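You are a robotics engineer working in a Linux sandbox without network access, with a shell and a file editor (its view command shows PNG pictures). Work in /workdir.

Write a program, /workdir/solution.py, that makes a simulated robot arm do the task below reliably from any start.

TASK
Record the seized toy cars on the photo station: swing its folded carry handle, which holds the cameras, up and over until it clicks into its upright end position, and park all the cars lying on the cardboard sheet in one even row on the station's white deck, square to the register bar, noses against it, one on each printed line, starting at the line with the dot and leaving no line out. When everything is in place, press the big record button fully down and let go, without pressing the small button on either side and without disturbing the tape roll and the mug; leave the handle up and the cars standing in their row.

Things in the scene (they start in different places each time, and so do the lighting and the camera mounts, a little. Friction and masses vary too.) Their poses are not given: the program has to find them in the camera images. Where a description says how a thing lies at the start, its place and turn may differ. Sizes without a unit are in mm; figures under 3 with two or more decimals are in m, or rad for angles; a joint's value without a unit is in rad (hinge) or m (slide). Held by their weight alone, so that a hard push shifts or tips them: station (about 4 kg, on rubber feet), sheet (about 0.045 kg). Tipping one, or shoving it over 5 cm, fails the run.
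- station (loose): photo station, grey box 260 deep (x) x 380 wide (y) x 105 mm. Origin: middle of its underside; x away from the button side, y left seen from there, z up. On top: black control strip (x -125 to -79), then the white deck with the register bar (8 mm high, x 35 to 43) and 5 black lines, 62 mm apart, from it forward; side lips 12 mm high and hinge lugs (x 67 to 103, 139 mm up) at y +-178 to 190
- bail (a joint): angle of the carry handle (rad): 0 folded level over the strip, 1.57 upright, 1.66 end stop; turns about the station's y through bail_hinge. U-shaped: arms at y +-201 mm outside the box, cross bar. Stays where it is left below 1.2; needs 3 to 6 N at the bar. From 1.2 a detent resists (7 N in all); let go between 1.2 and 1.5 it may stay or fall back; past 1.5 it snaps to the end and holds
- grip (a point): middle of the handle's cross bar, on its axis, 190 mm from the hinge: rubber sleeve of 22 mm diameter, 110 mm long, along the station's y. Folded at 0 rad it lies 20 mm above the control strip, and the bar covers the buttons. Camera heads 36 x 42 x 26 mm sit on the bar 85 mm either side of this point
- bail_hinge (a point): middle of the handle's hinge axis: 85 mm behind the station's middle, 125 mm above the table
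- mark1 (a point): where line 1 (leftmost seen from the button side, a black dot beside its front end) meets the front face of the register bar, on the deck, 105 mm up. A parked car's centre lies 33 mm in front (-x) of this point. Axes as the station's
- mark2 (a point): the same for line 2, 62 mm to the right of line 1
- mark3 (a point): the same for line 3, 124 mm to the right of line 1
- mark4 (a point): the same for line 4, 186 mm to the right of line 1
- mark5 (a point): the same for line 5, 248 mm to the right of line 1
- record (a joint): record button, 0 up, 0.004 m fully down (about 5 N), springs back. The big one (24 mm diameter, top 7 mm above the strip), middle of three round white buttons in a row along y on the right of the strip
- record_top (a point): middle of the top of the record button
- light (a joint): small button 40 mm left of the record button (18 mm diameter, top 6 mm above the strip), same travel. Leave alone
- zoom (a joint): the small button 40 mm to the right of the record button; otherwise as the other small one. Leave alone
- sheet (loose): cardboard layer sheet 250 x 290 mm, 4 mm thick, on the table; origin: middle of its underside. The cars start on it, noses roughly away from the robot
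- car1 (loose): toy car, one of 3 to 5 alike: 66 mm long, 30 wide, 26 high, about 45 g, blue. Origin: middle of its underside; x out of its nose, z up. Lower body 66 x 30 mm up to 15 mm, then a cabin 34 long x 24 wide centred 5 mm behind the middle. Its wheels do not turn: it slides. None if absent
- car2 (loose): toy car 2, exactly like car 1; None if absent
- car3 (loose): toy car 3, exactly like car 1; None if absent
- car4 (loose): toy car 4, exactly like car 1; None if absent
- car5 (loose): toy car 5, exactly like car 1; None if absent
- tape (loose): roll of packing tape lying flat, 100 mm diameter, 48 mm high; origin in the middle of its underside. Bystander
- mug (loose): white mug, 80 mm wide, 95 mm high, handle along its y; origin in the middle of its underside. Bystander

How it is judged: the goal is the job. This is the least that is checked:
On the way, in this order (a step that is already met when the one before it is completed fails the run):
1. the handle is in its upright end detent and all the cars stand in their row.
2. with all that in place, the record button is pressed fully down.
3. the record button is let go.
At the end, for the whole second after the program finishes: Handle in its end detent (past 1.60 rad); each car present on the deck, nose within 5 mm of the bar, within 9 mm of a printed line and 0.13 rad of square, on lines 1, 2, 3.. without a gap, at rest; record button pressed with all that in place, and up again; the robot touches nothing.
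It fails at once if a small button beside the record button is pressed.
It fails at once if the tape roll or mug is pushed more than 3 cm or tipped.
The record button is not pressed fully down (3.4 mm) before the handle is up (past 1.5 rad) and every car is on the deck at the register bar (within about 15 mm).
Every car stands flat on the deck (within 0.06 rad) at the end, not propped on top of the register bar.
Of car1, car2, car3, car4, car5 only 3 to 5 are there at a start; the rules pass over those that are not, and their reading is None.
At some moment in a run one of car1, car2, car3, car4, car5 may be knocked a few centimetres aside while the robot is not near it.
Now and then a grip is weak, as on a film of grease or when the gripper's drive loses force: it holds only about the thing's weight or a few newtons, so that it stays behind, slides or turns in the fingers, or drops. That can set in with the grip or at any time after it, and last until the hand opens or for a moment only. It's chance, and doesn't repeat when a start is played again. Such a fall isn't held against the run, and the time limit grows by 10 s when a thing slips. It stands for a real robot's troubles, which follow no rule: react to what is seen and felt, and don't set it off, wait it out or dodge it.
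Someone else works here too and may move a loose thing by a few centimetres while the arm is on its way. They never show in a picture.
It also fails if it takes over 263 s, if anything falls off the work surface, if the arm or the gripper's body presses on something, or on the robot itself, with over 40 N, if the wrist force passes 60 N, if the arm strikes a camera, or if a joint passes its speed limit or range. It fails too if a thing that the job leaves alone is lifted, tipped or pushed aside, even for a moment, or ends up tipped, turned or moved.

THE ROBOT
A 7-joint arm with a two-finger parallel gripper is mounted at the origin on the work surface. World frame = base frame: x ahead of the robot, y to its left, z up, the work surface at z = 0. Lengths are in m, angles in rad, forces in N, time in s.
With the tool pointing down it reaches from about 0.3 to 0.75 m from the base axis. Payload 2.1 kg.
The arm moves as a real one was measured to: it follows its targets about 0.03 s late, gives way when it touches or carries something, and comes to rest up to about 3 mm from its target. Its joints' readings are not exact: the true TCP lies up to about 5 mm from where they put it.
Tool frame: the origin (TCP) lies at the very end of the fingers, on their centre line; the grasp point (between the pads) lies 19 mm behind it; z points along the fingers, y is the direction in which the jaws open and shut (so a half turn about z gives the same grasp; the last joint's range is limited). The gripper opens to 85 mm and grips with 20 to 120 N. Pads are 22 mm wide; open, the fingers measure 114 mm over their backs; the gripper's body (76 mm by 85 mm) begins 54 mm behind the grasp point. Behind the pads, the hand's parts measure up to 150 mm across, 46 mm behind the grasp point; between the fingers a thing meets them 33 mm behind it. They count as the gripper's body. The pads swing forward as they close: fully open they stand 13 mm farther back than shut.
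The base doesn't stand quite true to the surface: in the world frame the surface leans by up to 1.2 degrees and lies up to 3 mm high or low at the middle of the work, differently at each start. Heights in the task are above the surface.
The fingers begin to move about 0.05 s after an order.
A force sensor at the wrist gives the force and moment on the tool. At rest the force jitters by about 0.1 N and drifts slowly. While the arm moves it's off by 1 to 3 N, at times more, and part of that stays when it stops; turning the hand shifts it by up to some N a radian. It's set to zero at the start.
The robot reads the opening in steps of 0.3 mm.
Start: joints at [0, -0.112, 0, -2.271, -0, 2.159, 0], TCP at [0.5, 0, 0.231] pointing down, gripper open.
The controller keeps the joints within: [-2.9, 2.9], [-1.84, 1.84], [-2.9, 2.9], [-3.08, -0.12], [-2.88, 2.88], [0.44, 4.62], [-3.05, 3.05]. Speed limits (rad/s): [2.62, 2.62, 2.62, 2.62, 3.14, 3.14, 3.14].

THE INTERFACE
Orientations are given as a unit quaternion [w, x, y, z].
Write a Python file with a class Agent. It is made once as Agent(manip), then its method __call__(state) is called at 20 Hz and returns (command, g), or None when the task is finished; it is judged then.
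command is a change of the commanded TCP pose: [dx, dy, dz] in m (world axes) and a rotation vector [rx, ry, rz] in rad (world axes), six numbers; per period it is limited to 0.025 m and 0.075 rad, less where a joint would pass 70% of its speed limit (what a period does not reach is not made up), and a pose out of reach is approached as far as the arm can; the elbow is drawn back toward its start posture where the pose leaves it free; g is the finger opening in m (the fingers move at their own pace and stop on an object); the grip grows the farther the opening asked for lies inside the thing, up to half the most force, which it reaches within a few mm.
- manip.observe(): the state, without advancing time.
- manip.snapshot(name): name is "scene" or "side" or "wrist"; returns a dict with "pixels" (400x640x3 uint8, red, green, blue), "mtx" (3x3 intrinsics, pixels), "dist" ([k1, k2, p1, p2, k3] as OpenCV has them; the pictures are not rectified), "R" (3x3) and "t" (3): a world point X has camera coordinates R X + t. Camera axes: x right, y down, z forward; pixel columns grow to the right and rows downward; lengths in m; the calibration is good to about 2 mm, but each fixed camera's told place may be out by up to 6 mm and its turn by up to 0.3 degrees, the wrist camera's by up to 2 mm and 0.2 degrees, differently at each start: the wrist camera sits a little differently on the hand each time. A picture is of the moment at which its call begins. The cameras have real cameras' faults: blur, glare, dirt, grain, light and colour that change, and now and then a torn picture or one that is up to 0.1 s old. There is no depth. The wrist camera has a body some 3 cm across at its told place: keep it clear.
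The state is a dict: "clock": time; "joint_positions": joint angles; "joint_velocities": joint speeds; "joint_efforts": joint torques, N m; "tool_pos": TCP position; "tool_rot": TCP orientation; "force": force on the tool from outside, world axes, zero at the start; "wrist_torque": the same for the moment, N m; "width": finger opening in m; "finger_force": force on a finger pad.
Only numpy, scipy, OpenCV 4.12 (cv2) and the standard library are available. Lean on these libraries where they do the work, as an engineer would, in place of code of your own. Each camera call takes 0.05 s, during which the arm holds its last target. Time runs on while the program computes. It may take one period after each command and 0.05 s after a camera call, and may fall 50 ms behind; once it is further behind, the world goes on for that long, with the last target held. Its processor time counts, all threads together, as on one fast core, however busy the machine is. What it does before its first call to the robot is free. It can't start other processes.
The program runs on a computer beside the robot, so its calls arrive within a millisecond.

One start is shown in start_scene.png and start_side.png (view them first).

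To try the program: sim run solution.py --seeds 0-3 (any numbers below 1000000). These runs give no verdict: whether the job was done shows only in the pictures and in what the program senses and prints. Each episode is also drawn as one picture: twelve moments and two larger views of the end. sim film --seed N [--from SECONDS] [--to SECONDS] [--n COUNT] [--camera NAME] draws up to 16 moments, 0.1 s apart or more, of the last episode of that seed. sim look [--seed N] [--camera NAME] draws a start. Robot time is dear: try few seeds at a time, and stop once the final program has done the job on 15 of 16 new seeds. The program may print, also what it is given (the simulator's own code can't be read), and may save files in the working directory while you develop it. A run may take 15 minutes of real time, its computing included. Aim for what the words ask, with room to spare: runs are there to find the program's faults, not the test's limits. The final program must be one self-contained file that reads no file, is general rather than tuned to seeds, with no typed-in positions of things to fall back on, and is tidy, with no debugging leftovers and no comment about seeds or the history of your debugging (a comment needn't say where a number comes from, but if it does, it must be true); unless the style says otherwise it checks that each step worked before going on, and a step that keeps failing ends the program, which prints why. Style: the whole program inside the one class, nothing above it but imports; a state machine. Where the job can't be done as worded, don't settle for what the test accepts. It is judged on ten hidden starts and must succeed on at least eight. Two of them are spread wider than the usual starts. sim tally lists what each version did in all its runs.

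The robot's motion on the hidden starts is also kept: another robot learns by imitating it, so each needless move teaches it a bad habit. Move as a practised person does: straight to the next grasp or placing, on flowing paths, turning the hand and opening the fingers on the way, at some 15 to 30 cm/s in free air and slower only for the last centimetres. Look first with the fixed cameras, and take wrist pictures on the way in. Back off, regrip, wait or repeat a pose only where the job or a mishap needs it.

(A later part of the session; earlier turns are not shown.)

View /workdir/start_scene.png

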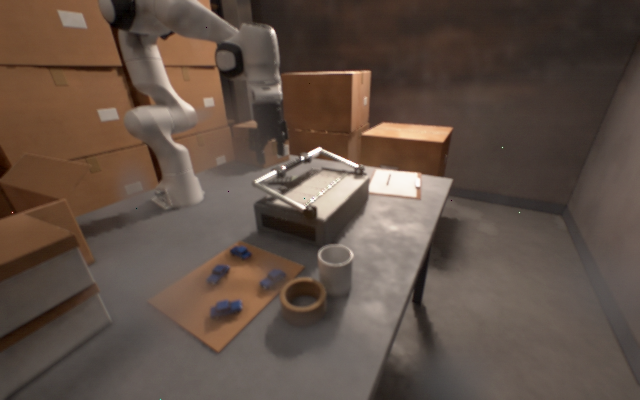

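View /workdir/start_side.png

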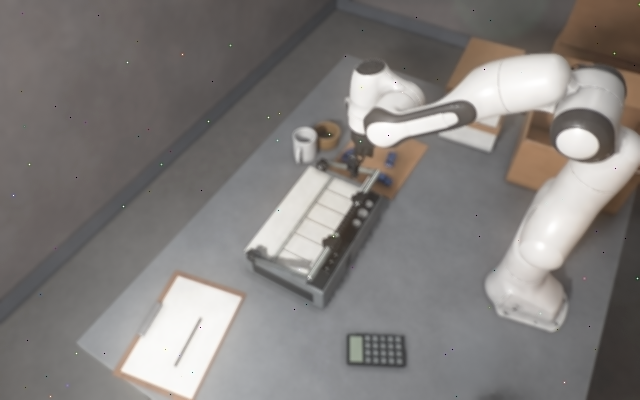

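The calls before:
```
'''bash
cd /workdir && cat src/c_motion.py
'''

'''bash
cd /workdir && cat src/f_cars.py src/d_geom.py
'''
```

```text
    # ------------------------------------------------------------------ choosing grasps and places

    def grasp_pose(self, car, grasp):
        """The hand around a car, its fingertips a few millimetres above what lies under them when closed."""
        tilt = grasp["tilt"]
        tool = self.frame(self.apply(car["frame"], grasp["point"]), (0, 0, car["yaw"] + grasp["turn"]))
        tool = tool @ self.tool_frame([0, 0, 0, 0, -tilt, 0])
        tip = car["ground"] + grasp["tip"] + 0.011 * abs(np.sin(tilt))
        reach = min((tool[2, 3] - tip) / np.cos(tilt), 0.012) + self.pad_setback(grasp["size"])
        return self.hand_pose(tool @ self.frame((0, 0, reach)))

    def grasp_options(self, car):
        """(cost, grasp) for the ways of taking a car.

        The usual grasp is across the body from behind, leaning back a little to keep the wrist off the raised
        handle. A car that is hemmed in is taken by its cabin or at a tilt, an overturned one by its ends.
        """
        across, along, tilts = (0, np.pi), (np.pi / 2, -np.pi / 2), (0.1, 0.4, -0.35, 0.78, -0.78)
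        if car["roll"]:
            ways = [(3 if abs(tilt) > 0.7 else 9, turn, tilt, (0, 0, 0.009), 0.066, 0.003) for turn in along for tilt in tilts]
            ways += [(12, turn, 0.0, self.CAR_MIDDLE, 0.026 if car["roll"] % 2 else 0.03, 0.003) for turn in across]
        else:
            ways = [(5 * bool(turn) + cost + 2.5 * bool(slide), turn, tilt, (slide - 0.0015, 0, 0.009), 0.03, 0.003)
                    for turn in across for cost, tilt in zip((0, 3, 3, 5, 5), tilts) for slide in (0, 0.014, -0.014)]
            ways += [(cost, turn, tilt, (-0.005, 0, 0.021), 0.034, 0.0165)
                     for turn in along for cost, tilt in ((2, 0.0), (6, 0.45), (6, -0.45))]
            ways += [(8, turn, tilt, (0, 0, 0.009), 0.066, 0.003) for turn in along for tilt in tilts]
        return [(cost + extra, {"turn": turn, "tilt": tilt, "point": point, "size": size, "tip": tip, "opening": size + gap})
                for cost, turn, tilt, point, size, tip in ways
                for extra, gap in ((0, 0.014 if car["on_deck"] or size > 0.05 else 0.018), (1.5, 0.009))]

    def best_grasp(self, cars):
        """The cheapest car and grasp for which the hand has room and the car has somewhere to go."""
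        def reluctance(car):
            return 0.3 * (car["grasps"] - (car is self.target) + (car["certainty"] < 0.3)) - 2.5 * car["on_deck"]

        options = [(cost + reluctance(car), car, grasp) for car in cars for cost, grasp in self.grasp_options(car)]
        options.sort(key=lambda option: option[0])
        for need in (0.0005, -0.003):
            best, bound = None, np.inf
            for cost, car, grasp in options:
                if cost > bound:
                    break
                self.target, pose = car, self.grasp_pose(car, grasp)
                grasp["room"] = min(self.clearance(pose, grasp["opening"]).min(), 0.001)
                if grasp["room"] > need and self.within_reach(pose):
                    berth = self.best_berth(dict(car, size=grasp["size"]), np.linalg.inv(self.tool_frame(pose)) @ car["frame"])
                    effort = 0.12 * abs(pose[5] - self.aim[5]) + 0.8 * np.linalg.norm(pose[:2] - self.aim[:2])
                    if berth is not None and cost + berth["cost"] + effort < bound:
                        best, bound = (car, grasp), cost + berth["cost"] + effort
            if best:
                return best
        return None, None

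    def within_reach(self, pose):
        """Whether the wrist can get to a pose; tilted poses keep well off the last joint's limits."""
        wrist = self.apply(self.tool_frame(pose), [0, 0, -0.28])
        lean, twist = np.hypot(*pose[3:5]), abs(pose[5] - np.arctan2(pose[1], pose[0]))
        return (lean < 0.85 and (lean < 0.2 or twist < 2.5) and np.hypot(*wrist[:2]) > 0.24
                and np.linalg.norm(wrist - [0, 0, 0.333]) < 0.79)

    def slot_frame(self, slot, gap):
        """The frame of a car on a line with its nose this far from the bar."""
        return self.station @ self.frame((self.BAR_FACE - self.CAR_HALF[0] - gap, self.LINES[slot], self.DECK))

    def berth_pose(self, berth, in_hand, hover=HOVER):
        """The hand's pose when the held car hovers over a berth."""
        frame = berth["frame"] if berth["slot"] is None else self.slot_frame(berth["slot"], self.NOSE_GAP)
        return self.hand_pose(self.frame((0, 0, hover)) @ frame @ np.linalg.inv(in_hand))

    def best_berth(self, car, in_hand):
        """Where a car held in this way should go: a free line, or else open ground, more upright if possible."""
        def usable(berth):
            pose = self.berth_pose(berth, in_hand)
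            berth["room"] = min(self.clearance(pose, car["size"] + 0.012, in_hand).min(), 0.001)
            return berth["room"] > -0.001 and self.within_reach(pose)

        if in_hand[0, 0] > -0.3 and in_hand[2, 2] < -0.6 and car["roll"] == 0:
            for slot in range(self.car_count()):
                berth = {"slot": slot, "frame": None, "cost": 0.0}
                if usable(berth):
                    return berth
        spots = self.yard + np.mgrid[-0.15:0.151:0.03, -0.15:0.151:0.03, 0:1].reshape(3, -1).T
        spots = np.vstack([car["middle"], spots])
        spots[:, 2] = self.floor + 0.03
        room = np.minimum(self.scenery_distance(spots) - 0.04, self.car_distance(spots))
        away = np.linalg.norm(spots - car["middle"], axis=1) + 2 * np.maximum(np.linalg.norm(spots - self.yard, axis=1) - 0.1, 0)
        for roll in {0: (0,), 1: (0, 1), 2: (1, 3, 2), 3: (0, 3)}[car["roll"]]:
            for spot in spots[np.argsort(away + 20 * np.maximum(0.06 - room, 0))[:2]]:
                for turn in (0, 0.8, -0.8, 1.6, -1.6, 3.1):
                    berth = {"slot": None, "frame": self.resting(spot, car["yaw"] + turn, roll, self.floor),
                             "cost": 1.0 if roll != car["roll"] else 8.0 if roll else 3.0}
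                    if usable(berth):
                        return berth
        return None

    def view_pose(self, point, turns=VIEW_TURNS):
        """A pose from which the wrist camera has a point in plain view, as near the present yaw as there is room for."""
        poses = [self.hand_pose(self.frame(point, (0, 0, self.aim[5] + turn)) @ self.tool_frame([back, 0, rise, 0, -tilt, 0]))
                 for back, rise, tilt in ((0.0, 0.13, 0.0), (0.0, 0.2, 0.0), (-0.1, 0.16, 0.3)) for turn in turns]

        def merit(pose):
            eye = self.apply(self.tool_frame(pose), self.CAMERA)
            clear = self.scenery_distance(np.linspace(point + [0, 0, 0.005], eye, 20)).min() > 0
            return min(self.clearance(pose, 0.05).min(), 0.015) - 0.02 * (not clear) - 0.05 * (not self.within_reach(pose))

        return max(poses, key=merit)

    # ------------------------------------------------------------------ clearance

    def finger_spheres(self, opening):
        """The fingers and their linkages as spheres (x, y, z, radius) in the tool frame."""
        half, back = opening / 2, self.pad_setback(opening)
        spheres = [(x, half + 0.0075, -back - z, 0.0075) for x in (-0.004, 0.004) for z in (0.008, 0.02, 0.032)]
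        spheres += [(0, half + 0.013, -back - 0.043, 0.013), (0, half + 0.018, -back - 0.054, 0.016),
                    (0, 0.5 * half + 0.036, -0.076, 0.016), (0, 0.052, -0.097, 0.017), (0, 0.6 * half + 0.008, -0.075, 0.017),
                    (0, 0.7 * half + 0.033, -back - 0.065, 0.013), (0, 0.25 * half + 0.049, -0.087, 0.014)]
        return np.vstack([spheres, np.array(spheres) * [1, -1, 1, 1]])

    def clearance(self, poses, opening, in_hand=None):
        """For each pose, how far the hand, the wrist and the held car stay from everything else."""
        spheres = [self.finger_spheres(opening), self.WRIST_SPHERES]
        if in_hand is None and self.held is not None:
            in_hand = self.held["in_hand"]
        if in_hand is not None:
            body = [(x, y, 0.013) for x in (-0.021, 0, 0.021) for y in (-0.003, 0.003)]
            spheres.append(np.c_[self.apply(in_hand, body), np.full(len(body), 0.012)])
        spheres, poses = np.vstack(spheres), np.atleast_2d(poses)
        turns = (Rotation.from_rotvec(poses[:, 3:] * [1, 1, 0]) * Rotation.from_rotvec(poses[:, 3:] * [0, 0, 1])).as_matrix()
        points = poses[:, None, :3] + (spheres[:, :3] * [1, -1, -1]) @ turns.swapaxes(1, 2)
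        distance = np.min([self.scenery_distance(points), self.car_distance(points), points[..., 2] - self.floor + 0.008], 0)
        return (distance - spheres[:, 3]).min(1)

    @staticmethod
    def box_distance(points, middle, half):
        outside = abs(points - middle) - half
        return np.linalg.norm(np.maximum(outside, 0), axis=-1) + np.minimum(outside.max(-1), 0)

    def scenery_distance(self, points):
        """How far points are from the station, its handle, the mug and the tape."""
        local = self.apply(np.linalg.inv(self.station), points)
        local[..., 1] = abs(local[..., 1])
        on_handle = self.apply(np.linalg.inv(self.frame(self.HINGE, (0, self.handle, 0))), local)
        distances = [self.box_distance(local, *box) for box in self.STATION_BOXES]
        distances += [self.box_distance(on_handle, *box) for box in self.HANDLE_BOXES]
        distances += [np.maximum(np.linalg.norm(points[..., :2] - middle, axis=-1) - radius, points[..., 2] - height)
                      for middle, radius, height in self.bystanders]
        return np.min(distances, 0)

    def car_distance(self, points):
        """How far points are from the cars other than the target."""
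        return np.min([np.ones(points.shape[:-1])] + [
            self.box_distance(self.apply(np.linalg.inv(car["frame"]), points), self.CAR_MIDDLE, self.CAR_HALF)
            for car in self.cars if car is not self.target], 0)

    # ------------------------------------------------------------------ moving

    def curve(self, goal, rise, swerve, run_in):
        """A rounded path of poses: out along the fingers (or on in the present direction), over, and in along the fingers."""
        start, end = self.aim[:3], goal[:3]
        out, back = -self.tool_frame(self.aim)[:3, 2], -self.tool_frame(goal)[:3, 2]
        apart = max(np.linalg.norm(np.cross(end - start, back)), 0.04 * np.linalg.norm(goal[3:] - self.aim[3:]))
        climb = end[2] - start[2]
        lift = min(0.07, 0.025 + 0.6 * apart) + rise
        first, last, lifting = start, end, False
        if np.linalg.norm(self.stride[:3]) > 0.003:
            first = start + self.stride[:3] * 0.17 / self.DT
        elif self.clearance(self.aim, self.sensed["width"])[0] < 0.025 and apart > 0.012:
            first, lifting = start + (lift + max(climb, 0) * min(0.05 / apart + 0.35, 1)) * out, True
        if run_in and apart > 0.012:
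            last = end + (lift + 0.008 + 0.4 * max(-climb, 0)) * back
        share = np.linspace(0, 1, 9)[:, None]
        arch = 4 * share * (1 - share) * (swerve + [0, 0, 0.4 * rise])
        corners = np.vstack([start, first + share * (last - first) + arch, end])
        along = self.lengths(corners)
        points = np.array([np.interp(np.linspace(0, along[-1], 121), along, column) for column in corners.T]).T
        mirrored = np.vstack([2 * start - points[:0:-1], points, 2 * end - points[-2::-1]])
        points = gaussian_filter1d(mirrored, 120 * min(0.028 / along[-1], 0.11), axis=0)[120:241]
        along = self.lengths(points)
        begin, finish = min(0.025 * lifting, 0.2 * along[-1]), max(along[-1] - 0.06 * run_in, 0.7 * along[-1])
        eased = np.r_[0, np.cumsum(np.minimum(np.r_[1:11, 10:0:-1], 3.5))]
        share = np.interp(along, np.linspace(begin, finish, len(eased)), eased / eased[-1])
        return np.c_[points, self.aim[3:] + np.outer(share, goal[3:] - self.aim[3:])], along

    @staticmethod
    def lengths(points):
        return np.r_[0, np.cumsum(np.linalg.norm(np.diff(points, axis=0), axis=1) + 1e-7)]

    def plan(self, goal, opening, run_in):
        """The shortest of a family of curves that keeps clear of everything, with its length so far at each pose."""
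        opening = self.sensed["width"] if self.held is not None else opening
        toward_robot = -self.station[:3, 0]
        rooms = np.r_[self.clearance(self.aim, self.sensed["width"]), self.clearance(goal, opening)] - 0.002
        best = (-np.inf,)
        for rise, swerve in ((0, 0), (0.02, 0), (0, 0.04), (0.04, 0), (0.02, 0.08), (0.05, 0.05), (0.08, 0), (0.05, 0.14),
                             (0.1, 0.1), (0.14, 0), (0.14, 0.2)):
            path, along = self.curve(goal, rise, swerve * toward_robot, run_in)
            need = np.minimum(0.018, np.minimum(rooms[0] + 0.15 * np.maximum(along - 0.03, 0),
                                                rooms[1] + 0.15 * np.maximum(along[-1] - along - 0.03, 0)))
            checked = np.flatnonzero(along > min(0.035, 0.5 * along[-1]))[::3]
            slack = (self.clearance(path[checked], opening) - need[checked]).min()
            if slack > best[0] + 0.001:
                best = (slack, path, along)
                self.dbg = (rise, swerve)  # DEV
            if slack >= 0:
                break
        self.note('plan', self.dbg, 'slack', best[0] * 1e3, 'len', best[2][-1], 'rooms', rooms * 1e3, 'goal', goal)  # DEV
        return best[1:]

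    def timetable(self, path, along, run_in):
        """When each pose is reached at full pace: slower in bends, while turning and over the last centimetres."""
        steps, lengths = np.diff(path, axis=0), np.diff(along)
        bend = np.linalg.norm(np.gradient(steps[:, :3] / lengths[:, None], axis=0), axis=1) / lengths
        pace = np.clip(self.TURN_SPEED * along[-1] / (np.linalg.norm(path[-1, 3:] - path[0, 3:]) + 1e-9), 0.17, self.SPEED)
        speed = np.minimum(pace, np.sqrt(1.4 / (bend + 1e-6)))
        if run_in:
            speed = np.minimum(speed, 0.05 + 2.6 * (along[-1] - along[1:]))
        speed = np.minimum(speed, self.TURN_SPEED * lengths / (np.linalg.norm(steps[:, 3:], axis=1) + 1e-9))
        speed = np.sqrt((speed ** 2 + 2 * 0.9 * abs(along[1:, None] - along[1:])).min(1))
        return np.r_[0, np.cumsum(lengths / speed)]

    def travel(self, goal, opening, ready=None, look=True, run_in=True, near=0.16):
        """Moves to goal(), which wrist pictures taken on the way may shift, and says how that ended.

        After each picture near the goal, ready() says whether the goal is confirmed (None: that picture tells
        nothing); only then does the hand pass the gate. The outcome is "arrived", "changed" (the goal is void or
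        far off), "unseen" (never confirmed), "bumped" or "dropped".
        """
        planned = goal()
        if planned is None:
            return "changed"
        path, along = self.plan(planned, opening, run_in)
        times = self.timetable(path, along, run_in)
        gate = self.GATE if run_in else 0.0
        gate_time = np.interp(along[-1] - gate, along, times)
        rate = min(np.linalg.norm(self.stride[:3]) / np.interp(self.DT, times, along), 1.0)
        far_looks = [mark for mark in (0.06, along[-1] - near - 0.11) if 0.05 < mark < along[-1] - near - 0.04]
        clock, waited, owed, due, view = 0.0, 0.0, 0.0, False, None
        shift, wanted, force = np.zeros(6), np.zeros(6), self.sensed["force"].copy()
        confirmed, arrived = ready is None, False
        while not arrived:
            gone = np.interp(clock, times, along)
            left = along[-1] - gone
            if gone > min(0.035, 0.5 * along[-1]) or clock >= gate_time:
                self.opening = opening
            if due:
                view = self.glance()
            elif view is not None:
                self.study(*view)
                view = None
                new = goal()
                if new is None or np.linalg.norm(new[:3] - planned[:3]) > 0.06 or abs(new[3:] - planned[3:]).max() > 0.5:
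                    return "changed"
                wanted = new - planned
                if ready is not None and left < gate + 0.08 and ready() is not None:
                    confirmed = ready()
            if self.held is not None and self.feel_slip():
                if not self.holds_car():
                    return "dropped"
                new = goal()
                wanted = wanted if new is None else new - planned
            lag = np.linalg.norm((wanted - shift) / [0.007, 0.007, 0.007, 0.04, 0.04, 0.04])
            shift += (wanted - shift) * min(0.4, 1 / (lag + 1e-9))
            may_pass = confirmed and (lag < 1.2 or clock > gate_time)
            ahead = max((times[-1] if may_pass else gate_time) - clock, 0)
            rate = min(1.0, rate + self.DT / self.RAMP, max(np.sqrt(2 * ahead / self.RAMP), 0.4 * may_pass))

            # A picture holds the arm's target for a period; a longer step before and after it keeps the pace even.
            due = look and view is None and self.sensed["clock"] + self.DT - self.looked > 0.19 and (
                left < near and (left > gate + 0.01 or not confirmed) or bool(far_looks) and gone > far_looks[0])
            if due and far_looks:
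                far_looks = [mark for mark in far_looks if mark > gone + 0.05]
            periods, owed = 1 + owed + 0.5 * due, 0.5 * due
            turning = np.linalg.norm((self.pose_at(clock + rate * self.DT, times, path) - self.pose_at(clock, times, path))[3:])
            step = rate * self.DT * min(periods, max(0.072 / (turning + 1e-9), 1))
            clock, arrived = clock + min(step, ahead), may_pass and step >= ahead
            waited += self.DT * (ahead < 1e-6)
            if waited > 1.0:
                return "unseen"
            yield self.command(self.pose_at(clock, times, path) + shift, periods=max(step / (rate * self.DT + 1e-9), 1))

            if self.held is None and self.sensed["finger_force"] > 15 and self.sensed["width"] > self.opening + 0.003:
                yield from self.release(self.sensed["width"] + 0.012)
                return "bumped"
            push = self.sensed["force"] - force
            force += 0.25 * push
            if gone > min(0.02, 0.5 * along[-1]) and np.linalg.norm(push) > (7 if left < 0.03 else 14):
                self.note('bump', push, left)  # DEV
                self.stride[:] = 0
                if left > (0.008 if self.held is None else 0.025):
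                    return "bumped"
                yield self.command(self.aim + np.r_[0, 0, 0.003, 0, 0, 0], free=False)
                break
        return "arrived"

    @staticmethod
    def pose_at(clock, times, path):
        return np.array([np.interp(clock, times, column) for column in path.T])

    def holds_car(self):
        return self.sensed["width"] > self.held["size"] - 0.011

    def feel_slip(self):
        """Whether the fingers' opening or force shows that the held car has moved in them; if so, that is noted."""
        slipped = abs(self.sensed["width"] - self.held["width"]) > 0.0015 or self.sensed["finger_force"] < 20
        self.held["slipped"] |= slipped
        return slipped

    def command(self, pose, free=True, periods=1):
        """The command that takes the aim to a pose; in free air it also makes up what the arm has lost on the way."""
        def difference(to, start):
            return np.r_[to[:3, 3] - start[:3, 3], cv2.Rodrigues(to[:3, :3] @ start[:3, :3].T)[0].ravel()]

        step = difference(self.tool_frame(pose), self.tool_frame(self.aim))
        if free:
            error = difference(self.tool_frame(self.aim - 0.5 * self.stride), self.tool)
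            slow = np.linalg.norm(self.stride[:3]) < 0.0045 and self.sensed["clock"] - self.looked > 0.17
            band = np.repeat((0.003, 0.015) if slow else (0.013, 0.05), 3)
            step += 0.25 * (error - np.clip(error, -band, band))
        self.stride, self.aim = (pose - self.aim) / periods, pose
        return step

    def brake(self):
        while np.linalg.norm(self.stride) > 0.003:
            yield self.command(self.aim + 0.6 * self.stride)
        self.stride[:] = 0

    def glide(self, pose, periods):
        """A short straight move that starts and ends gently."""
        start = self.aim.copy()
        for phase in np.linspace(0, np.pi, periods + 1)[1:]:
            yield self.command(start + 0.5 * (1 - np.cos(phase)) * (pose - start), free=False)

    def back_off(self):
        """Withdraws a few centimetres along the fingers."""
        yield from self.glide(self.aim - np.r_[0.05 * self.tool[:3, 2], 0, 0, 0], 10)

    def lower(self, distance):
        """Sinks slowly until something pushes back, by at most this distance."""
        up = self.station[:3, 2]
        for _ in range(int(distance / 0.0011)):
            yield self.command(self.aim - np.r_[0.0011 * up, 0, 0, 0], free=False)
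            if (self.sensed["force"] - self.rest_force) @ up > 2.5:
                break

    def slide_to_bar(self, gap, extra):
        """Slides the held car lightly across the expected gap and a little more; returns whether it met the bar."""
        forward, up = self.station[:3, 0], self.station[:3, 2]
        for gone in np.arange(0.0012, gap + extra, 0.0012):
            lift = np.clip(0.4 * ((self.sensed["force"] - self.rest_force) @ up - 0.5) / self.STIFFNESS, -0.0002, 0.001)
            yield self.command(self.aim + np.r_[0.0012 * forward + lift * up, 0, 0, 0], free=False)
            self.note('slide', self.sensed['force'] - self.rest_force, (np.linalg.inv(self.station) @ self.tool @ self.held['in_hand'])[:3, 3] * 1e3, level=2)  # DEV
            if (self.rest_force - self.sensed["force"]) @ forward > (3.5 if gone > gap + 0.0005 else 9):
                return True
        return False

    def reseat(self, setback):
        """Draws the held car back from the bar, lets it settle on its wheels and grips it again."""
        self.note('reseat')  # DEV
        pose = self.berth_pose(self.berth, self.held["in_hand"], 0.003) - np.r_[setback * self.station[:3, 0], 0, 0, 0]
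        yield from self.glide(np.r_[pose[:2], self.aim[2] + 0.001, pose[3:]], 5)
        yield from self.release(self.held["size"] + 0.012)
        yield from self.glide(pose, 6)
        yield from self.close(self.held["size"] - 0.016)

    def close(self, opening):
        """Closes the fingers until they stop."""
        self.opening, widths = opening, []
        while len(widths) < 4 or (widths[-2] - widths[-1] > 0.0005 and len(widths) < 30):
            yield self.command(self.aim, free=False)
            widths.append(self.sensed["width"])

    def release(self, opening):
        """Opens the fingers until they are clear of what they held."""
        self.opening, clear = min(opening, 0.085), min(self.sensed["width"] + 0.007, opening - 0.002)
        for _ in range(20):
            yield self.command(self.aim, free=False)
            if self.sensed["width"] > clear:
                break
```

```text
    # ------------------------------------------------------------------ seeing the cars

    def car_planes(self):
        """The faces of the car's parts as normals, offsets and shades, indexed [face, part]."""
        planes = []
        for (x0, x1), (y0, y1), (z0, z1), slope, (top, side, end) in self.CAR_PARTS:
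            planes.append([(1, 0, slope, x1 + slope * z0, end), (-1, 0, slope, slope * z0 - x0, end),
                           (0, 1, 0, y1, side), (0, -1, 0, -y0, side), (0, 0, 1, z1, top), (0, 0, -1, -z0, side)])
        planes = np.array(planes, np.float32).swapaxes(0, 1)
        return planes[..., :3], planes[..., 3], planes[..., 4].astype(int)

    def car_edges(self):
        """Points along the edges of the body and the roof, with the normals of the two faces that meet there."""
        edges = []
        axes = np.eye(3)
        for box in np.array(self.CAR_OUTLINE):
            for k, (i, j) in enumerate(((1, 2), (0, 2), (0, 1))):
                for a, b in np.ndindex(2, 2):
                    for t in np.arange(box[k, 0] + 0.0035, box[k, 1] - 0.002, 0.0038):
                        point = t * axes[k] + box[i, a] * axes[i] + box[j, b] * axes[j]
                        edges.append((point, axes[k], (2 * a - 1) * axes[i], (2 * b - 1) * axes[j]))
        return np.array(edges).swapaxes(0, 1)

    def shade_along(self, eye, rays, parts=slice(None)):
        """The shade that each ray meets first, all in the car's frame."""
        normal, offset, shade = (a[:, parts] for a in self.planes)
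        closing = normal @ rays.T.astype(np.float32) + np.float32(1e-9)
        reach = (offset - normal @ eye.astype(np.float32))[..., None] / closing
        enter = np.where(closing < 0, reach, -np.inf)
        depth = enter.max(0)
        depth[depth > np.where(closing > 0, reach, np.inf).min(0)] = np.inf
        part, each = depth.argmin(0), np.arange(len(rays))
        return np.where(np.isfinite(depth[part, each]), shade[enter[:, part, each].argmax(0), part], 0)

    def draw_car(self, shot, image, frame, border, value):
        corners = self.CAR_MIDDLE + (self.CAR_HALF + border) * (2 * np.array(list(np.ndindex(2, 2, 2))) - 1)
        if (self.apply(frame, self.CAR_MIDDLE) - shot["eye"]) @ shot["R"][2] > 0.07:
            cv2.fillConvexPoly(image, cv2.convexHull(self.project(shot, self.apply(frame, corners)).astype(np.int32)), value)

    def blue_blobs(self, shot, known, border):
        """The pixels of each patch that is much bluer than the picture's greys and is none of the known cars."""
        blue = cv2.blur(shot["blue"], (3, 3))
        lit = shot["light"][::4, ::4] > np.percentile(shot["light"][::4, ::4], 25)
        share, margin, gap = (75, 0.25, 9) if "hand" in shot else (55, 0.17, 3)
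        grey = max(np.percentile(blue[::4, ::4][lit], share), -0.15)
        if "hand" in shot:
            self.wrist_grey = grey if self.wrist_grey is None else self.wrist_grey
            grey, blue = max(grey, self.wrist_grey - 0.08), blue * (1 - shot["hand"]) - shot["hand"]
        mask = (blue > grey + margin).astype(np.uint8)
        for car in known:
            self.draw_car(shot, mask, car["frame"], border, 0)
        mask = cv2.morphologyEx(mask, cv2.MORPH_OPEN, np.ones((3, 3)))
        mask = cv2.morphologyEx(mask, cv2.MORPH_CLOSE, np.ones((gap, gap)))
        count, labels, stats, _ = cv2.connectedComponentsWithStats(mask)
        blobs = []
        for k in range(1, count):
            x, y, w, h, area = stats[k]
            if 20 < area < 30000:
                inside = labels[y:y + h, x:x + w] == k
                if np.percentile(blue[y:y + h, x:x + w][inside], 75) > grey + 1.45 * margin:
                    blobs.append(np.argwhere(inside)[:, ::-1] + [x, y])
        return blobs

    def fit_outline(self, shot, car, freedom, spans=(0.006, 0.003, 0.002)):
        """Moves a car's frame until its outline lies on the car's edge in the picture; also returns the share that does.

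        freedom is the expected error of the guess along and about the car's own axes.
        """
        trust, total = 1 / np.asarray(freedom) ** 2, np.zeros(6)
        for span in spans:
            eye = self.apply(np.linalg.inv(car), shot["eye"])
            point, tangent, first, second = self.edges
            sight = point - eye
            out = np.cross(tangent, sight)
            out *= np.sign((out * (first + second)).sum(1, keepdims=True)) / np.linalg.norm(out, axis=1, keepdims=True)
            rim = (sight * first).sum(1) * (sight * second).sum(1) < 0
            rim[rim] = self.shade_along(eye, sight[rim] + 0.0017 * out[rim], slice(5)) == 0
            if rim.sum() < 8:
                return car, 0.0
            point, out = point[rim], out[rim]
            pixel_size = np.linalg.norm(eye) / shot["mtx"][0, 0]
            offsets = np.arange(-span - 2 * pixel_size, span + 2 * pixel_size, 0.5 * pixel_size)
            pixels = self.project(shot, self.apply(car, point[:, None] + offsets[:, None] * out[:, None]))
            warm = self.sample(shot["warm"], pixels)
            edge = (gaussian_filter1d(warm, 1.5, axis=1, order=1) / (max(np.median(warm.max(1)), 0) + 40)
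                    - 0.3 * gaussian_filter1d(self.sample(shot["blue"], pixels), 2.0, axis=1, order=1))
            found, strength = self.peaks(edge, offsets)
            visible = self.in_view(shot, pixels[:, [len(offsets) // 2]])[:, 0]
            seen = visible & (strength > 0.02)
            jacobian = np.c_[out, np.cross(point - self.CAR_MIDDLE, out)]
            noise = 0.6 * pixel_size + 0.0004
            step = np.zeros(6)
            for scale in (max(span / noise, 1), 2, 1.5, 1):
                misfit = (found - jacobian @ step) / (scale * noise)
                weighted = jacobian.T * (seen * 3 * strength / (strength + 0.2) / noise ** 2 / (1 + misfit ** 2))
                step = np.linalg.solve(weighted @ jacobian + np.diag(trust), weighted @ found - trust * total)
            total += step
            car = car @ self.frame(step[:3] + self.CAR_MIDDLE, step[3:]) @ self.frame(-self.CAR_MIDDLE)
        return car, (seen & (abs(found - jacobian @ step) < 1.5 * noise)).sum() / max(visible.sum(), 0.6 * len(point))

    def mismatch(self, shot, car, window):
        """How badly a drawing of the car explains the picture in a window (middle pixel, half size)."""
        middle, half = window
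        n = 22
        steps = (np.arange(2 * n) + 0.5 - n) * half / n
        pixels = np.stack(np.meshgrid(steps, steps), -1) + middle
        corners = self.rays(shot, pixels[[0, 0, -1, -1], [0, -1, 0, -1]]) @ car[:3, :3]
        share = np.linspace(0, 1, 2 * n)
        blend = np.c_[1 - share, share]
        rays = np.kron(blend, blend) @ corners
        shades = self.shade_along(self.apply(np.linalg.inv(car), shot["eye"]), rays).reshape(2 * n, 2 * n)
        drawing = cv2.GaussianBlur(np.eye(8, dtype=np.float32)[shades], (0, 0), 0.9).reshape(-1, 8)
        usable = self.in_view(shot, pixels).ravel()
        error = 0.0
        for channel, on_ground in (("blue", 1.0), ("light", 0.0)):
            weight = usable * np.maximum(np.clip(1.5 - 2 * drawing[:, 0], 0, 1), on_ground)
            values = self.sample(shot[channel], pixels).ravel()
            weighted = drawing.T * weight
            mean = weight @ values / (weight.sum() + 1e-6)
            levels = np.linalg.solve(weighted @ drawing + 0.3 * np.eye(8), weighted @ (values - mean))
            if channel == "light":
                levels[self.HEADLIGHT] = max(levels[self.HEADLIGHT], levels[self.TOP])
                levels[[self.GLASS, self.TAILLIGHT]] = np.minimum(levels[[self.GLASS, self.TAILLIGHT]], levels[self.TOP])
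            error += np.log(weight @ (values - mean - drawing @ levels) ** 2 / (weight.sum() + 1e-6) + 1e-3)
        return error

    def resting(self, middle, yaw, roll, ground):
        """The frame of a car that rests on the ground, rolled about its length by so many quarter turns."""
        height = self.CAR_HALF[1 if roll % 2 else 2]
        return (self.frame((middle[0], middle[1], ground + height), (0, 0, yaw))
                @ self.frame(rotvec=(roll * np.pi / 2, 0, 0)) @ self.frame(-self.CAR_MIDDLE))

    def window(self, shot, middle):
        return self.project(shot, middle), 0.043 * shot["mtx"][0, 0] / ((middle - shot["eye"]) @ shot["R"][2])

    def fit_resting(self, shot, middle, yaw, roll, ground, on_deck):
        """Fits the outline of a resting car; a close picture of an upright one off the deck also tells the ground's height."""
        height = 0.0002 if on_deck or roll or np.linalg.norm(middle - shot["eye"]) > self.CLOSE else 0.01
        freedom = (0.02, height, 0.02, 1e-5, 0.5, 1e-5) if roll % 2 else (0.02, 0.02, height, 1e-5, 1e-5, 0.5)
        frame, share = self.fit_outline(shot, self.resting(middle, yaw, roll, ground), freedom)
        pitch = 0.0
        if roll == 0 and 0.4 < share < 0.75:  # it may be propped on an edge
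            tilted, tilted_share = self.fit_outline(shot, frame, (0.02, 0.02, max(height, 0.003), 0.1, 0.1, 0.5), (0.003, 0.002))
            if tilted_share > max(share + 0.15, 0.8):
                frame, share, pitch = tilted, tilted_share, tilted[2, 0]
        middle, yaw = self.apply(frame, self.CAR_MIDDLE), self.heading(frame)
        ground = middle[2] - self.CAR_HALF[1 if roll % 2 else 2]
        return {"frame": self.resting(middle, yaw, roll, ground), "middle": middle, "yaw": yaw, "roll": roll, "pitch": pitch,
                "share": share, "ground": ground, "on_deck": on_deck}

    def identify(self, shot, middle, yaw, ground, on_deck):
        """Fits a car near a point both ways round and in each roll; the fits come best first."""
        window, fits = self.window(shot, middle), []
        for roll in range(4):
            if roll == 1 and not self.mishap and max(fit["share"] for fit in fits) > 0.85:
                break
            for turn in (0, np.pi):
                fits.append(self.fit_resting(shot, middle, yaw + turn, roll, ground, on_deck))
                fits[-1]["mismatch"] = self.mismatch(shot, fits[-1]["frame"], window)
        return sorted(fits, key=lambda fit: fit["mismatch"])

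    def deck_height(self, station, point):
        return self.apply(station, [*self.apply(np.linalg.inv(station), point)[:2], self.DECK])[2]

    def footprints(self, shot, blob, station):
        """Where a blue patch lies: (middle, direction, ground, on deck, size in cars) for each car it holds."""
        rays, eye = self.rays(shot, blob[::max(len(blob) // 400, 1)]), shot["eye"]
        if rays[:, 2].max() > -0.1:
            return []
        points = eye + rays * (station[2, 3] + self.DECK + 0.016 - eye[2]) / rays[:, 2:]
        on_deck = bool(np.all(abs(self.apply(np.linalg.inv(station), points.mean(0))[:2]) < [0.135, 0.19]))
        ground = self.deck_height(station, points.mean(0)) if on_deck else self.floor
        points = eye + rays * (ground + 0.016 - eye[2]) / rays[:, 2:]
        size = len(blob) * ((points.mean(0) - eye) @ shot["R"][2] / shot["mtx"][0, 0]) ** 2 / 0.0019
        parts = [points]
        if size > 1.6 and "hand" in shot:
            offset = points[:, :2] - points[:, :2].mean(0)
            sides = [offset @ [np.cos(a), np.sin(a)] > 0 for a in np.arange(0, np.pi, 0.2)]
            side = min(sides, key=lambda s: sum(abs(np.sqrt(np.linalg.eigvalsh(np.cov(offset[m].T))) - [0.01, 0.019]).sum()
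                                                for m in (s, ~s)))
            parts = [points[side], points[~side]]
        axes = [np.linalg.eigh(np.cov(part[:, :2].T))[1][:, 1] for part in parts]
        return [(part.mean(0), np.arctan2(axis[1], axis[0]), ground, on_deck, size / len(parts))
                for part, axis in zip(parts, axes)]

    def exposure(self, shot, frame, scenery=True):
        """The share of a car that the picture can show, given its borders, the hand and, if asked, the scenery."""
        points = self.apply(frame, self.edges[0][::6])
        shown = self.in_view(shot, self.project(shot, points)[None])[0]
        if scenery and shown.any():
            sight = points[:, None] + np.linspace(0.08, 0.9, 24)[:, None] * (shot["eye"] - points[:, None])
            shown &= self.scenery_distance(sight).min(1) > 0
        return shown.mean()

    def vacant(self, shot, frame):
        """Whether a car's place shows plain ground; a car in glare loses its colour but keeps its edges."""
        spots = [[(x, y, 0) for x in np.linspace(-0.04, 0.024, 33)] for y in (-0.009, -0.006, 0.006, 0.009)]
        light = self.sample(shot["light"], self.project(shot, self.apply(frame, spots)))
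        return abs(np.diff(light, 2, axis=1)).mean() < 0.025

    def new_car(self, middle, ground, on_deck):
        """The record of a car that has been sighted but not yet measured."""
        car = {"frame": self.resting(middle, 0.0, 0, ground), "middle": middle, "yaw": 0.0, "roll": 0, "ground": ground,
               "on_deck": on_deck, "measured": False, "steady": False, "certainty": 0.0, "misses": 0, "slot": None,
               "doubts": 0, "seen": -1.0, "range": 1.0, "grasps": 0, "views": 0}
        self.cars.append(car)
        return car

    def sight_cars(self, shot):
        """Notes the blue things in a fixed camera's picture that no known car explains."""
        for blob in self.blue_blobs(shot, self.cars, 0.015):
            for middle, _, ground, on_deck, size in self.footprints(shot, blob, self.station):
                if 0.2 < size < 3:
                    self.note_sighting(middle, ground, on_deck)

    def note_sighting(self, middle, ground, on_deck):
        """Records a sighting, if it is somewhere new that a car can have got to."""
        taken = [car["middle"] for car in self.cars] + self.empty
        plausible = self.yard is None or on_deck or np.linalg.norm(middle - self.yard) < 0.3 or len(self.cars) < self.fleet
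        if (plausible and (self.yard is None or len(self.cars) < len(self.LINES)) and middle[0] > 0.1
                and 0.22 < np.hypot(*middle[:2]) < 0.85 and all(np.linalg.norm(middle - other) > 0.045 for other in taken)):
            self.new_car(middle, ground, on_deck)

    def see_cars(self, shot, station):
        """Follows the known cars in a wrist picture, then takes in those that are new or have been moved."""
        known, missing, effort = [], [], 0
        for car in sorted(self.cars, key=lambda car: car is not self.target):
            exposure = self.exposure(shot, car["frame"])
            fit = None
            judged = exposure > (0.7 if car["slot"] is None else 0.9) and (station is not None or not car["on_deck"])
            if car["measured"] and judged:
                moved = station @ np.linalg.inv(car["base"]) if car["on_deck"] else np.eye(4)
                middle = self.apply(moved, car["middle"])
                ground = self.deck_height(station, middle) if car["on_deck"] else car["ground"]
                fit = self.fit_resting(shot, middle, car["yaw"] + self.heading(moved), car["roll"], ground, car["on_deck"])
< truncated lines 236-251 >
...for car in self.cars if car["seen"] != shot["time"] and car["on_deck"] == on_deck
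                        and np.linalg.norm(car["middle"] - middle) < (0.08 if any(car is m for m in missing) else 0.035)]
                car = min(near, key=lambda car: np.linalg.norm(car["middle"] - middle), default=None)
                fits = []
                whole = self.exposure(shot, self.resting(middle, yaw, 0, ground), scenery=on_deck or size < 0.75) > 0.85
                if whole and (station is not None or not on_deck):
                    fits = self.identify(shot, middle, yaw, ground, on_deck)
                if fits and fits[0]["share"] > 0.65:
                    car = car or self.new_car(middle, ground, on_deck)
                    self.update_car(car, self.weigh(car, fits), shot, station)
                else:
                    unexplained.append(middle)
                    if car is None and size > 0.4 and not on_deck:
                        self.note_sighting(middle, ground, on_deck)
        for car in missing:
            if car["seen"] != shot["time"]:
                overlapped = any(np.linalg.norm(car["middle"] - other["middle"]) < 0.028
                                 for other in self.cars if other["seen"] == shot["time"])
                masked = any(np.linalg.norm(car["middle"] - middle) < 0.028 for middle in unexplained)
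                car["steady"] = False
                if overlapped or self.vacant(shot, self.resting(car["middle"], car["yaw"], 0, car["ground"])):
                    car["misses"] += 1 if car["on_deck"] else 2
                else:
                    car["misses"] += 0.1 if car["on_deck"] or masked else 0.7
                if car["misses"] >= 2:
                    self.forget(car)
                    if not car["measured"]:
                        self.empty.append(car["middle"])
        loose = sum(car["seen"] == shot["time"] and car["steady"] and not car["on_deck"] for car in self.cars)
        placed = len({car["slot"] for car in self.cars} - {None})
        self.fleet = min(max(self.fleet, loose + placed + (self.held is not None)), len(self.LINES))

    def forget(self, car):
        self.cars = [other for other in self.cars if other is not car]

    def weigh(self, car, fits):
        """Adds one picture's evidence on which way a car lies to the earlier evidence; returns the fit to believe."""
        same = [fit for fit in fits if car["measured"] and fit["roll"] == car["roll"]
                and abs(self.wrap(fit["yaw"] - car["yaw"])) < 0.4 and np.linalg.norm(fit["middle"] - car["middle"]) < 0.02]
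        if same:
            rival = next(fit for fit in fits if fit is not same[0])
            car["certainty"] += rival["mismatch"] - same[0]["mismatch"]
            if car["certainty"] >= 0:
                return same[0]
            car["certainty"] = min(-car["certainty"], fits[1]["mismatch"] - fits[0]["mismatch"])
        else:
            car["certainty"] = fits[1]["mismatch"] - fits[0]["mismatch"]
        return fits[0]

    def update_car(self, car, fit, shot, station):
        """Stores a fit. A car is steady when two pictures running agree, and it takes two or three to change its slot."""
        distance = np.linalg.norm(fit["middle"] - shot["eye"])
        change = fit["middle"] - car["middle"]
        sight = (fit["middle"] - shot["eye"]) / distance
        depth = change @ sight
        in_place = np.linalg.norm(change - depth * sight) < (0.004 if distance < self.CLOSE else 0.01) and abs(depth) < 0.009
        car["steady"] = car["measured"] and in_place and car["roll"] == fit["roll"] and abs(self.wrap(fit["yaw"] - car["yaw"])) < 0.1
        if car["steady"] and not fit["on_deck"] and car["range"] < self.CLOSE:
            back = -0.45 * depth * sight
            fit = dict(fit, frame=self.frame(back) @ fit["frame"], middle=fit["middle"] + back, ground=fit["ground"] + back[2])
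        car.update(fit, measured=True, misses=0, seen=shot["time"], range=distance, base=station)
        slot, excess = None, np.inf
        if car["on_deck"]:
            place = np.linalg.inv(station) @ car["frame"]
            line = int(np.argmin(abs(self.LINES - place[1, 3])))
            errors = place[0, 3] + self.CAR_HALF[0] - self.BAR_FACE, place[1, 3] - self.LINES[line], self.heading(place)
            self.note('deck', line, errors[0] * 1e3, errors[1] * 1e3, errors[2], 'range', distance, 'share', fit['share'], level=2)  # DEV
            excess = (np.abs(errors) / self.TOLERANCE).max()
            if car["roll"] == 0 and car["pitch"] < 0.1 and excess < (1.5 if distance > 0.4 and car["slot"] == line else 1):
                slot = line
        elif car["steady"] and distance < self.CLOSE and car["roll"] == 0:
            self.floor += 0.3 * (car["ground"] - self.floor)
        car["doubts"] = 0 if slot == car["slot"] else car["doubts"] + (0.7 if 1 < excess < 1.6 else 1)
        if car["doubts"] >= 2:
            car["slot"], car["doubts"] = slot, 0

    def see_held_car(self, shot):
        """Finds the held car's rear end; a shift along the jaws that two pictures running show is taken over."""
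        car = self.held
        if car["size"] != 0.03 or car["in_hand"][0, 0] < 0.8:
            return
        shifts = np.arange(-0.03, 0.03, 0.0005)
        line = np.array([(self.CAR_OUTLINE[0][0][0], y, self.CAR_OUTLINE[0][2][0]) for y in (-0.003, 0, 0.003)])
        pixels = self.project(shot, self.apply(shot["tool"] @ car["in_hand"], line[:, None] + np.outer(shifts, [1, 0, 0])))
        blue = np.clip(self.sample(shot["blue"], pixels).mean(0) - self.wrist_grey - 0.2, -0.1, 0.1)
        end = np.cumsum(blue).argmin()
        earlier, car["shift"] = car["shift"], shifts[end] if 0 < end < len(shifts) - 1 else 0.0
        self.note('in hand', car['shift'] * 1e3, level=2)  # DEV
        if abs(car["shift"]) > 0.005 and abs(car["shift"] - earlier) < 0.002:
            car.update(in_hand=car["in_hand"] @ self.frame((car["shift"], 0, 0)), shift=0.0, slipped=True)

    def row_moments(self, shot, station):
        """For each line, the blue patch on it (x, y, turn, length, width); NaN where the hand is in the way."""
        x, y = np.mgrid[-0.06:0.0551:0.0015, -0.03:0.0301:0.0015]
        spheres = np.vstack([self.finger_spheres(self.sensed["width"]), self.WRIST_SPHERES])
        hand = self.apply(shot["tool"], spheres[:, :3]) - shot["eye"]
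        moments, height = np.full((len(self.LINES), 5), np.nan), self.DECK + self.CAR_MIDDLE[2]
        for slot, line in enumerate(self.LINES):
            points = self.apply(station, np.stack([x, y + line, np.full_like(x, height)], -1))
            sights = self.apply(station, [(along, line, height) for along in (-0.02, 0.002, 0.024)]) - shot["eye"]
            sights /= np.linalg.norm(sights, axis=1, keepdims=True)
            if (np.linalg.norm(np.cross(hand, sights[:, None]), axis=2) - spheres[:, 3]).min() > 0.014:
                blue = cv2.blur(self.sample(shot["blue"], self.project(shot, points)), (3, 3))
                deck, car = np.percentile(blue, (30, 90))
                weight = np.clip(2.5 * (blue - deck) / (car - deck + 1e-6) - 0.75, 1e-6, 1).ravel()
                (xx, xy), (_, yy) = np.cov(x.ravel(), y.ravel(), aweights=weight)
                moments[slot] = (np.average(x.ravel(), weights=weight), np.average(y.ravel(), weights=weight),
                                 0.5 * np.arctan2(2 * xy, xx - yy), np.sqrt(xx), np.sqrt(yy))
        return moments

    def remember_row(self, shot):
        """Keeps how the finished row looks from the side, before the wrist camera checks it."""
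        station = self.search_station(shot)
        self.row = (station, self.row_moments(shot, station))

    def row_disturbed(self):
        """Whether the side camera shows a car moved since its last look; one hidden then must match its neighbour."""
        station, before = self.row
        now = self.row_moments(self.picture("side"), station)
        self.row = (station, now)
        shown = np.flatnonzero(~np.isnan(before[:self.car_count(), 0]))
        for slot in range(self.car_count() if len(shown) else 0):
            nearest = shown[abs(shown - slot).argmin()]
            limits = (0.002, 0.003, 0.07, 0.002, 0.002) if nearest == slot else (0.005, 0.007, 0.16, 0.003, 0.003)
            self.note('row', slot, ((now[slot] - before[nearest]) * [1e3, 1e3, 100, 1e3, 1e3]).round(1).tolist())  # DEV
            if (abs(now[slot] - before[nearest]) > limits).any():
                return True
        return False
    # ------------------------------------------------------------------ geometry

    @staticmethod
    def frame(position=(0, 0, 0), rotvec=(0, 0, 0)):
        T = np.eye(4)
        T[:3, :3] = cv2.Rodrigues(np.array(rotvec, float))[0]
        T[:3, 3] = position
        return T

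    @staticmethod
    def apply(T, points):
        return np.asarray(points) @ T[:3, :3].T + T[:3, 3]

    @staticmethod
    def heading(T):
        return np.arctan2(T[1, 0], T[0, 0])

    @staticmethod
    def wrap(angle):
        return (angle + np.pi) % (2 * np.pi) - np.pi

    def grip_point(self, angle):
        """The middle of the handle's bar in the station's frame."""
        return self.HINGE + self.HANDLE_RADIUS * np.array([-np.cos(angle), 0.0, np.sin(angle)])

    def tool_frame(self, pose):
        return self.frame(pose[:3], (*pose[3:5], 0)) @ self.frame(rotvec=(0, 0, pose[5])) @ np.diag([1.0, -1, -1, 1])

    def hand_pose(self, tool):
        """The hand pose of a tool frame, with its yaw kept within the last joint's range."""
        axis = np.cross([0, 0, -1], tool[:3, 2])
        lean = axis * np.arccos(np.clip(-tool[2, 2], -1, 1)) / max(np.linalg.norm(axis), 1e-9)
        bearing = np.arctan2(tool[1, 3], tool[0, 3])
        twist = self.wrap(self.heading(self.frame(rotvec=-lean) @ tool) - bearing)
        return np.r_[tool[:3, 3], lean[:2], bearing + np.clip(twist, -self.TWIST, self.TWIST)]

    @staticmethod
    def pad_setback(opening):
        """How far the fingertips stand behind the TCP at an opening."""
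        return 0.0569 - np.sqrt(0.05715 ** 2 - (opening / 2 - 0.0055) ** 2)

    # ------------------------------------------------------------------ pictures

    @staticmethod
    def torn(pixels):
        """Whether two neighbouring rows differ far more than the lens's blur allows."""
        change = (np.diff(cv2.blur(pixels[..., 1].astype(np.float32), (5, 1)), axis=0) ** 2).mean(1)
        return (change[1:-1] / (np.maximum(change[:-2], change[2:]) + 1)).max() > 7

    def picture(self, camera):
        """A snapshot with what the fits need: the camera's place, log brightness, blueness and the hand's shape."""
        for _ in range(3):
            sensed = self.manip.observe()
            shot = dict(self.manip.snapshot(camera), time=sensed["clock"], tool=self.sensed_frame(sensed))
            if not self.torn(shot["pixels"]):
                break
        self.keep(camera, shot, sensed)  # DEV
        rgb = cv2.GaussianBlur(shot["pixels"].astype(np.float32), (0, 0), 0.7)
        shot["eye"] = -shot["R"].T @ shot["t"]
        shot["light"] = cv2.log(cv2.transform(rgb, np.full((1, 3), 1 / 3)) + 15)
        shot["blue"] = cv2.log((rgb[..., 2] + 12) / (rgb[..., 0] + 12))
        shot["warm"] = cv2.transform(rgb, np.array([[1.0, 0.1, -0.75]]))  # a car is darker here than any ground
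        if camera == "wrist":
            shot["hand"] = np.zeros_like(shot["light"])
            spheres = self.finger_spheres(sensed["width"])
            centres = self.apply(shot["tool"], spheres[:, :3])
            sizes = spheres[:, 3] * shot["mtx"][0, 0] / ((centres - shot["eye"]) @ shot["R"][2])
            for pixel, size in zip(self.project(shot, centres).astype(int).tolist(), sizes):
                cv2.circle(shot["hand"], pixel, int(1.1 * size), 1.0, -1)
        return shot

    def look(self):
        self.study(*self.glance())

    def glance(self):
        """Takes a wrist picture and finds the station in it, which is as much work as fits into one period."""
        shot = self.picture("wrist")
        deck = self.in_view(shot, self.project(shot, self.apply(self.station, self.marks[:, :3]))[None])
        self.station_steady, self.looked = None, shot["time"]
        return shot, self.see_station(shot) if deck.sum() > 15 and shot["eye"][2] > 0.2 else None

    def study(self, shot, station):
        """Brings the held car and the other cars up to date from a wrist picture."""
        if self.held is not None:
            self.see_held_car(shot)
            self.draw_car(shot, shot["hand"], shot["tool"] @ self.held["in_hand"], 0.007, 1.0)
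        self.see_cars(shot, station)
        self.report(shot, station)  # DEV

    @staticmethod
    def project(shot, points):
        x, y, z = shot["R"] @ np.reshape(points, (-1, 3)).T + shot["t"][:, None]
        z = np.maximum(z, 1e-3)
        r2 = np.minimum((x * x + y * y) / (z * z), 4.0)
        k, mtx = shot["dist"], shot["mtx"]
        scale = (1 + r2 * (k[0] + r2 * (k[1] + r2 * k[4]))) / z
        return np.c_[mtx[0, 0] * scale * x + mtx[0, 2], mtx[1, 1] * scale * y + mtx[1, 2]].reshape(*np.shape(points)[:-1], 2)

    @staticmethod
    def rays(shot, pixels):
        xy = cv2.undistortPoints(np.asarray(pixels, float).reshape(-1, 1, 2), shot["mtx"], shot["dist"])[:, 0]
        return np.c_[xy, np.ones(len(xy))] @ shot["R"]

    @staticmethod
    def sample(image, pixels):
        grid = pixels.reshape(-1, pixels.shape[-2], 2).astype(np.float32)
        values = cv2.remap(image, grid, None, cv2.INTER_LINEAR, borderMode=cv2.BORDER_REPLICATE)
        return values.reshape(pixels.shape[:-1])

    def in_view(self, shot, pixels, border=3):
        """Which pixels lie inside the picture and clear of the hand."""
        (height, width), x, y = shot["light"].shape, pixels[..., 0], pixels[..., 1]
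        inside = (x > border) & (y > border) & (x < width - 1 - border) & (y < height - 1 - border)
        if "hand" in shot:
            inside &= self.sample(shot["hand"], pixels) == 0
        return inside

    def rectify(self, shot, image, xs, ys, z):
        """The picture as seen from straight above on the plane at height z; rows are x, columns y."""
        x, y = np.meshgrid(xs, ys, indexing="ij")
        return self.sample(image, self.project(shot, np.stack([x, y, np.full_like(x, z)], -1)))

    @staticmethod
    def peaks(response, offsets):
        """Place (interpolated) and height of the peak in each row of a response."""
        rows = np.arange(len(response))
        best = np.clip(response.argmax(1), 1, response.shape[1] - 2)
        left, top, right = (response[rows, best + k] for k in (-1, 0, 1))
        shift = np.clip(0.5 * (right - left) / np.maximum(2 * top - left - right, 1e-6), -1, 1)
        return offsets[best] + shift * (offsets[1] - offsets[0]), np.where(top >= np.maximum(left, right), top, 0)
```

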